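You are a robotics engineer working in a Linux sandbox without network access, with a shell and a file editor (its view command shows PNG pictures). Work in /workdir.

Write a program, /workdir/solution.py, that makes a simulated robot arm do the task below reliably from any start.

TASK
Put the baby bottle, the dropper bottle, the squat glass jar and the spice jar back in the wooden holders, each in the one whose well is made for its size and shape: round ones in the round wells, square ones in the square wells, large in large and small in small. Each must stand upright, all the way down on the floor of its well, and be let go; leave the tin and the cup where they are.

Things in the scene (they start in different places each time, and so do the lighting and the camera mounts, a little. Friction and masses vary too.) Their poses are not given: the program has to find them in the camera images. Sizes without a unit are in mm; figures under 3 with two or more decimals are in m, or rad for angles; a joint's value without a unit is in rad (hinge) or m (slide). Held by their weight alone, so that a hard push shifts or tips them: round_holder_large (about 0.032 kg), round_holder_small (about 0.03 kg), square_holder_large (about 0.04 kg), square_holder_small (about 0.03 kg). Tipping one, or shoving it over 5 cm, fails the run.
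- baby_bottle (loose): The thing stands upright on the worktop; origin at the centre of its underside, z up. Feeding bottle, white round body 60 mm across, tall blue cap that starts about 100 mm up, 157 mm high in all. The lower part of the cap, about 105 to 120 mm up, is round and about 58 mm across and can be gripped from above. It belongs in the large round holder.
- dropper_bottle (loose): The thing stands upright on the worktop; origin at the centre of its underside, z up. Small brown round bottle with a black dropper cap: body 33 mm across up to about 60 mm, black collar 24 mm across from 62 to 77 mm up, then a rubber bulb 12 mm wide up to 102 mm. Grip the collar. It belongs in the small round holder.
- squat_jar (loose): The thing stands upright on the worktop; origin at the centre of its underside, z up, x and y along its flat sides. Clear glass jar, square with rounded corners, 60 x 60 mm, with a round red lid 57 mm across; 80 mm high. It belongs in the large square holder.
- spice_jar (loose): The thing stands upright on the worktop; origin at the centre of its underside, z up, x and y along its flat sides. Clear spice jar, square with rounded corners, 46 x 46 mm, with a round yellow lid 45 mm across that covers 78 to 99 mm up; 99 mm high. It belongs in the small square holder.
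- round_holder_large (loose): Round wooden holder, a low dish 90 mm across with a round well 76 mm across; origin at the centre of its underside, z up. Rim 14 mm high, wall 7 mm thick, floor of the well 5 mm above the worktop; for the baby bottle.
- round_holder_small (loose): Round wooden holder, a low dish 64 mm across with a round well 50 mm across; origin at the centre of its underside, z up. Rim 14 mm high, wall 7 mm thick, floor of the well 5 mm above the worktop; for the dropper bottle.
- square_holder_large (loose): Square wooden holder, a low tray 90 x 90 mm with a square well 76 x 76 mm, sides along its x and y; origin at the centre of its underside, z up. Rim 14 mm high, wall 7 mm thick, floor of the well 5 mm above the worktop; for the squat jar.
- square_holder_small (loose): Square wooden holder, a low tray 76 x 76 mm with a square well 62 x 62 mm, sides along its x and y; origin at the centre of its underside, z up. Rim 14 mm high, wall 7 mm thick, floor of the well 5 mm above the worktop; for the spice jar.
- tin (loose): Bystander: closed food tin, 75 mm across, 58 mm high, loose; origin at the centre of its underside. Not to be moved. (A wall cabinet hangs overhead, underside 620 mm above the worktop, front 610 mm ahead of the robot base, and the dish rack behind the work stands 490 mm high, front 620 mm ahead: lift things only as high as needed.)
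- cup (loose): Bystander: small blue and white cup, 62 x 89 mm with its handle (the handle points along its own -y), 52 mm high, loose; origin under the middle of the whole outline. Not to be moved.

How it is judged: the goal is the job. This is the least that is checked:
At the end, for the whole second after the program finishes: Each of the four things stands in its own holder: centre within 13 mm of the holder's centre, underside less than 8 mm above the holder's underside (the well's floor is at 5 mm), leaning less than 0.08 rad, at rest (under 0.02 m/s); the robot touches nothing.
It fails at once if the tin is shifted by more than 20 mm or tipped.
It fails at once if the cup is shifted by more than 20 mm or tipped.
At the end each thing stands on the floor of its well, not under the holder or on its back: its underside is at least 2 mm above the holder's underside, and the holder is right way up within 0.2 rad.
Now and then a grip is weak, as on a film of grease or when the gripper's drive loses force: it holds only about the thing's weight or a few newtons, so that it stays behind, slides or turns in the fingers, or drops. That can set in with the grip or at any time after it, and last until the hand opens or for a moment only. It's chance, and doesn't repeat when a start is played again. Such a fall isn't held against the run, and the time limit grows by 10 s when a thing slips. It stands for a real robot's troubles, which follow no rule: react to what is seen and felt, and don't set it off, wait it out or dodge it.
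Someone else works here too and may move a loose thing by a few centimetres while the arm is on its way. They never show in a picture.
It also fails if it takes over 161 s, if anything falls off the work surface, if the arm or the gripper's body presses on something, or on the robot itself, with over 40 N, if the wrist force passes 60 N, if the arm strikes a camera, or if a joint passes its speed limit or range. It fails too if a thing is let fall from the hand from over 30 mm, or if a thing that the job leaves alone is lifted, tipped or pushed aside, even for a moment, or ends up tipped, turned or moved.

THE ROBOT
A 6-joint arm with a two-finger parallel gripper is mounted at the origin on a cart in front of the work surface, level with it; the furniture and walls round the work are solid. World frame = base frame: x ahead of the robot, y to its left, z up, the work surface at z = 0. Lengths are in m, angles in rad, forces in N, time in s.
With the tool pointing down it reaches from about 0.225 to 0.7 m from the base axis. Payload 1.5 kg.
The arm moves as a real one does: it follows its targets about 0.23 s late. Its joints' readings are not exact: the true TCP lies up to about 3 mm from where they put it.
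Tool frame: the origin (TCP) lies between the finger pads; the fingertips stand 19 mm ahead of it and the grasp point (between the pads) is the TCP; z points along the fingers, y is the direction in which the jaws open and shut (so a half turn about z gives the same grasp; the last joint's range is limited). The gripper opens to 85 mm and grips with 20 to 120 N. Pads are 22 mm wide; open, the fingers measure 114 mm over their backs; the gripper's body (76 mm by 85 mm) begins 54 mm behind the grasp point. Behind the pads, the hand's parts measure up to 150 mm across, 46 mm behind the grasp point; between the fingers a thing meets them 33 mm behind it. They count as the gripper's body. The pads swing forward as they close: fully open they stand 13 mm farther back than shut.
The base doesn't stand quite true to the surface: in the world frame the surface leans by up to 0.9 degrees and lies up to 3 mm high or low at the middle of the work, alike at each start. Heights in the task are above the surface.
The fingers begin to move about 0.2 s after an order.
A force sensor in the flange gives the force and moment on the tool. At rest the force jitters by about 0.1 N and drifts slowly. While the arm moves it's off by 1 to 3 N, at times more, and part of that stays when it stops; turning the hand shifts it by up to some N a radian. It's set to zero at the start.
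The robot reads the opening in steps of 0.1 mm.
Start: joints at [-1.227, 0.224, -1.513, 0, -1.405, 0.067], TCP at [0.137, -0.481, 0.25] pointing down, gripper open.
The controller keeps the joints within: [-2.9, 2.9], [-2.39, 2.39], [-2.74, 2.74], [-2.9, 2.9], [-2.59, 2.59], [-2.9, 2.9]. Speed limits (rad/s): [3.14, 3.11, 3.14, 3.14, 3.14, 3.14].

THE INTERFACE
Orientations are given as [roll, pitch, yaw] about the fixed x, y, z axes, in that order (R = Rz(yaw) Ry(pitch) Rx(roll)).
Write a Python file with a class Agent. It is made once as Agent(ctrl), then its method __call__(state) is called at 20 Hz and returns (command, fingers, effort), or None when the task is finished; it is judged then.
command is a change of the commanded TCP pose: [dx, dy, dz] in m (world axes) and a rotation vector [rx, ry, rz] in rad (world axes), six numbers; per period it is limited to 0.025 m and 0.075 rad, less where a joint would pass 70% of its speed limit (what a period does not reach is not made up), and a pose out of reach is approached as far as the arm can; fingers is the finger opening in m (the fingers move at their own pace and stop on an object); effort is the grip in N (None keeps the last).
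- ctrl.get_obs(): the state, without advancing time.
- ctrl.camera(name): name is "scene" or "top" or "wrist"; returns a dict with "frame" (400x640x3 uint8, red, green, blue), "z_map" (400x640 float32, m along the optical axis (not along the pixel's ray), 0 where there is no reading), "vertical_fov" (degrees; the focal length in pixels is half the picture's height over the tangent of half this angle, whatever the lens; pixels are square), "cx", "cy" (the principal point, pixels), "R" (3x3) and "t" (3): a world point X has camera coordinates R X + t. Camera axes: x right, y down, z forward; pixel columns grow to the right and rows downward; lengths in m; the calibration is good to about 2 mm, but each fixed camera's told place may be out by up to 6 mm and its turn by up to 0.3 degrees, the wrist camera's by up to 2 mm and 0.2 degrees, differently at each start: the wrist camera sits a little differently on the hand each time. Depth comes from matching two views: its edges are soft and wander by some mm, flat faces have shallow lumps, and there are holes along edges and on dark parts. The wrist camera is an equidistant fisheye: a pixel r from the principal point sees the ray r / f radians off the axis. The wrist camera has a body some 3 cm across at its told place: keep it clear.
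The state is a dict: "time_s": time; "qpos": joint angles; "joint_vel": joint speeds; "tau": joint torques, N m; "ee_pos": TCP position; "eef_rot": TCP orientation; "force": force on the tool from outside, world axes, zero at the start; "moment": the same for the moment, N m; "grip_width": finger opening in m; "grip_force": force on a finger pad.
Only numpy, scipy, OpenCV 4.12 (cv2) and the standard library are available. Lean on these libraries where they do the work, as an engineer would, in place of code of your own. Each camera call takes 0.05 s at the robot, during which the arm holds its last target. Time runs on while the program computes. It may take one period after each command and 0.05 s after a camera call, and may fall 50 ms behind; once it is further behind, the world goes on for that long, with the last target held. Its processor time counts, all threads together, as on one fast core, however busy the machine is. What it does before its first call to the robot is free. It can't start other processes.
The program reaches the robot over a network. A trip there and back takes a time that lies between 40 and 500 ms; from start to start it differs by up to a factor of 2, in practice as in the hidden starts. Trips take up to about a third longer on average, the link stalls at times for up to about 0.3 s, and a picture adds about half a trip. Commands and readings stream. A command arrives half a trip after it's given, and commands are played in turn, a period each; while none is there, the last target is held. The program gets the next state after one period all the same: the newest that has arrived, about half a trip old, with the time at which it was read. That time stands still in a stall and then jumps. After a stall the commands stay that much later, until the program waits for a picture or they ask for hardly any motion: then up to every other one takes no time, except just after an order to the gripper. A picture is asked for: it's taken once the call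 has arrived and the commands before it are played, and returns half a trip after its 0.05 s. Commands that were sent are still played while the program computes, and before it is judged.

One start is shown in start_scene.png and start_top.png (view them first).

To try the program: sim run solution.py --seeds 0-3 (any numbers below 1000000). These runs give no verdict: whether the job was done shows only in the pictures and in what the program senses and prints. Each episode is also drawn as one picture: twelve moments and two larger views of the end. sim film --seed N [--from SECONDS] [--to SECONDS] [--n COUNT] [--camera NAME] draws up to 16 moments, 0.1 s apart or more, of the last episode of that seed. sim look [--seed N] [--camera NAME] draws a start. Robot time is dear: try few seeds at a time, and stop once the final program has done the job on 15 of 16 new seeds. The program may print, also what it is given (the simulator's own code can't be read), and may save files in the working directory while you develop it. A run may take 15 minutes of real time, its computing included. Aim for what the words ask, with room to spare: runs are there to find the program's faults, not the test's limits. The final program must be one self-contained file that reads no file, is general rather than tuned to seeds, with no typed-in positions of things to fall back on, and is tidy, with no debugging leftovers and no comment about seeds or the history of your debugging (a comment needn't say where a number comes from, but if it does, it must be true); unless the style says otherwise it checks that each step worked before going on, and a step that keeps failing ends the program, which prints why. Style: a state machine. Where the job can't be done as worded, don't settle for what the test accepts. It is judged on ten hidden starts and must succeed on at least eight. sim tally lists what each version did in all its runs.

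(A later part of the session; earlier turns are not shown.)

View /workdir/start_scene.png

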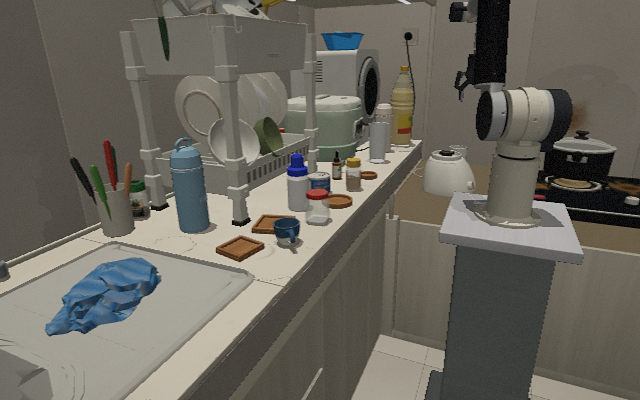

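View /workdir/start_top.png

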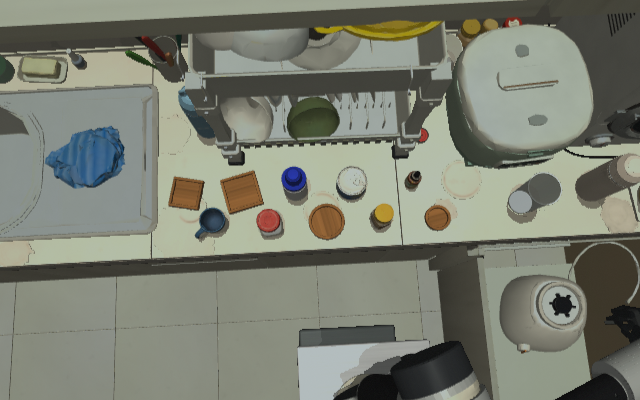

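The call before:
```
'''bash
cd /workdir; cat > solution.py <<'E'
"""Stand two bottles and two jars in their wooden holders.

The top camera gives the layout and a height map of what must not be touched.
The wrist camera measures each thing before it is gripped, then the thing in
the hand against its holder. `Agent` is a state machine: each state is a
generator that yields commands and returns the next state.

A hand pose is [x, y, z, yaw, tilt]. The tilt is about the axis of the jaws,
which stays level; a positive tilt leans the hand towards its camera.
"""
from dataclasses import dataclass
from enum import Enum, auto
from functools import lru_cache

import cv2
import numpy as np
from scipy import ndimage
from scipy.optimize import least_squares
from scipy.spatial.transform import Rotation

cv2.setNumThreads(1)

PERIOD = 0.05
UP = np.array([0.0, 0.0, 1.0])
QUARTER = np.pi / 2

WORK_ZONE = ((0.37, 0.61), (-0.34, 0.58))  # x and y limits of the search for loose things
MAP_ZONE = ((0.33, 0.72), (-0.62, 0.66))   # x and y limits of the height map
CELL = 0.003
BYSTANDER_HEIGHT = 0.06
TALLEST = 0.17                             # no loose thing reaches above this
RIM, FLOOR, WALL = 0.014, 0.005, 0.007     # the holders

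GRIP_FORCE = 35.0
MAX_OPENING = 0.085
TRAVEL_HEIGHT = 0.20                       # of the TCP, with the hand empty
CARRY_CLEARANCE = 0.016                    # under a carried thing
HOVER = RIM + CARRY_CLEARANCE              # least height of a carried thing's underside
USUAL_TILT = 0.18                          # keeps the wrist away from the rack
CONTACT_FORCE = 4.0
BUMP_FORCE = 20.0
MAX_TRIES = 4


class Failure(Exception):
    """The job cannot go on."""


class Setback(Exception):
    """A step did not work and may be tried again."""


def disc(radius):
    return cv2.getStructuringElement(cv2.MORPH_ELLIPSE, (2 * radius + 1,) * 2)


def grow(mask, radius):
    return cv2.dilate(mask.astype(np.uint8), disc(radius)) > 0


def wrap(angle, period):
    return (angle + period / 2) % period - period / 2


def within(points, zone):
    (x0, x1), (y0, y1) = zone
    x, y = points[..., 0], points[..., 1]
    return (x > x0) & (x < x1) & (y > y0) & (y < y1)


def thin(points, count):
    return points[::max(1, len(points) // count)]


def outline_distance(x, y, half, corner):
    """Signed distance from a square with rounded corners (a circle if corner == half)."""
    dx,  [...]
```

View /workdir/m.png

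```text
survey 0.1153559684753418 0.37919384 [-0.00219298 -0.00575087  0.00681044]
baby bottle (array([0.526, 0.142, 0.005]), np.float64(0.0)) [ 0.44328243 -0.07632248] 9.238875450545683e-06
dropper bottle (array([0.458, 0.06 , 0.005]), np.float64(0.0)) [0.44818058 0.20712118] -3.1519214261082274e-06
squat jar (array([ 0.54 , -0.002,  0.006]), np.float64(0.0)) [0.53631219 0.41936092] 1.244245300384683
spice jar (array([0.542, 0.283, 0.004]), np.float64(0.0)) [ 0.44323131 -0.22015784] 0.10397358510252784
['dropper bottle', 'spice jar', 'baby bottle', 'squat jar'] 0.8150119781494141
1.5 [ 0.46  0.06  0.09 -1.48  0.18] [ 0.45  0.21  0.09 -1.48  0.18]
   0.5 0.03963646049820936 1.1
0.5 [ 0.54  0.28  0.1  -2.28  0.18] [ 0.44 -0.22  0.11 -2.28  0.18]
   5.2 0.12967508029937744 3.5500000000000003
0.3 [ 0.53  0.14  0.13 -2.44  0.18] [ 0.44 -0.08  0.13 -2.44  0.18]
   0.3 0.04127724895395621 1.6
0.8 [ 0.54 -0.    0.09 -2.28  0.18] [ 0.54  0.42  0.09 -2.04  0.18]
   2.3 0.07987810695171356 2.7
survey 0.16492986679077148 0.3846515 [ 0.00339774 -0.00076323  0.00582836]
baby bottle (array([0.452, 0.075, 0.007]), np.float64(0.0)) [0.54186518 0.00942821] -9.046040710088632e-07
dropper bottle (array([0.458, 0.355, 0.007]), np.float64(0.0)) [0.45263422 0.21489589] -5.57923955052289e-07
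squat jar (array([ 0.451, -0.06 ,  0.007]), np.float64(0.0)) [0.54455    0.42238248] 0.30741494769018435
spice jar (array([0.536, 0.136, 0.008]), np.float64(0.0)) [0.54782105 0.2880587 ] -0.0732142258111354
['baby bottle', 'squat jar', 'dropper bottle', 'spice jar'] 0.9424347877502441
0.1 [ 0.45  0.08  0.13 -2.6   0.18] [ 0.54  0.01  0.13 -2.6   0.18]
   0.0 0.04266227602769143 0.9500000000000001
0.8 [ 0.45 -0.06  0.09 -2.04  0.18] [ 0.54  0.42  0.09 -2.04  0.18]
   1.4 0.042356219770570094 2.9000000000000004
0.8 [ 0.46  0.36  0.09 -2.04  0.18] [ 0.45  0.21  0.1  -2.04  0.18]
   0.0 0.0422022737884168 1.1
0.5 [ 0.54  0.14  0.11 -2.28  0.18] [ 0.55  0.29  0.11 -2.28  0.18]
   0.0 0.04246985370250442 1.1500000000000001
survey 0.14032506942749023 0.3751149 [-0.0087484   0.00053688  0.00716626]
baby bottle (array([0.445, 0.222, 0.003]), np.float64(0.0)) [ 0.53993713 -0.1369568 ] 6.673307411790911e-06
dropper bottle (array([0.436, 0.356, 0.004]), np.float64(0.0)) [0.44597884 0.06810667] 8.234867596687392e-06
squat jar (array([0.537, 0.286, 0.003]), np.float64(0.0)) [ 0.44521469 -0.19315569] 1.264804910891859
spice jar (array([0.537, 0.013, 0.002]), np.float64(0.0)) [0.5279169  0.42684031] 0.3295470159884164
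['baby bottle', 'squat jar', 'spice jar', 'dropper bottle'] 0.7667684555053711
0.5 [ 0.44  0.22  0.12 -2.28  0.18] [ 0.54 -0.14  0.13 -2.28  0.18]
   3.9 0.08353664660453797 2.5500000000000003
1.5 [ 0.54  0.29  0.08 -2.28  0.18] [ 0.45 -0.19  0.09 -2.28  0.18]
   5.3 0.08353664004802704 3.1500000000000004
0.8 [ 0.54  0.01  0.1  -2.04  0.18] [ 0.53  0.43  0.11 -2.04  0.18]
   0.8 0.03777699190369857 2.6500000000000004
0.8 [ 0.44  0.36  0.09 -2.04  0.18] [ 0.45  0.07  0.09 -2.04  0.18]
   0.0 0.03830122266059831 1.8
[[ 3.54849357e-01  3.00596432e-01 -1.49038417e+00  3.37791230e-05
  -1.35053110e+00  2.75487819e+00]] [ 3.54803909e-01  3.00493775e-01 -1.49066493e+00  1.17637858e-04
 -1.35038632e+00  2.75481441e+00]
1 0.0399627685546875
       large round holder [ 0.4444 -0.0752] -0.0 0.92 0.03
   dropper bottle True [0.4548 0.0591 0.0061] 0.007 -0.0 0.99 0.037
       small round holder [0.4505 0.2076] -0.0 0.84 0.026
       large square holder [0.5025 0.4304] -0.312 0.9 0.08
       small square holder [ 0.4438 -0.2181] 0.102 0.96 0.07
2 0.030135154724121094
       large round holder [ 0.4451 -0.0733] -0.0 0.95 0.03
   dropper bottle True [0.4534 0.0608 0.0056] 0.041 0.0 1.0 0.042
       small round holder [0.451  0.2088] 0.0 0.88 0.023
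   squat jar True [ 5.501e-01 -4.000e-04  5.600e-03] 0.008 0.055 0.99 0.099
       large square holder [0.5055 0.398 ] 0.166 0.82 0.094
       small square holder [ 0.4448 -0.2166] 0.101 0.96 0.063
3 0.02723836898803711
   baby bottle True [0.5224 0.164  0.0054] 0.006 -0.0 1.0 0.035
       large round holder [ 0.4443 -0.0736] 0.0 0.98 0.024
   dropper bottle True [0.4584 0.0615 0.0052] 0.029 0.0 1.0 0.037
       small round holder [0.4515 0.2097] 0.0 0.91 0.019
   squat jar True [ 0.5502 -0.0014  0.0056] 0.019 0.015 0.99 0.078
       large square holder [0.4828 0.3873] -0.751 0.93 0.076
4 0.024315834045410156
   baby bottle True [0.5213 0.1644 0.0052] 0.02 -0.0 1.0 0.032
       small round holder [0.4513 0.2114] 0.0 0.96 0.024
       large square holder [0.5398 0.4227] -0.327 0.92 0.078
   spice jar True [0.5456 0.2881 0.0039] 0.012 0.539 1.0 0.102
5 0.02801966667175293
       large square holder [0.5397 0.4239] -0.331 0.94 0.075
9 0.026610851287841797
   baby bottle True [0.523  0.1673 0.006 ] 0.011 -0.0 1.0 0.035
       large round holder [ 0.4443 -0.0689] -0.0 0.92 0.031
       small round holder [0.4518 0.2129] 0.0 0.93 0.022
   squat jar True [0.5508 0.0023 0.0055] 0.003 0.01 0.99 0.085
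       large square holder [0.5406 0.4246] -0.327 0.95 0.076
   spice jar True [0.5463 0.2901 0.0048] 0.013 0.47 0.99 0.095
       small square holder [ 0.4463 -0.2117] 0.102 0.94 0.06
```

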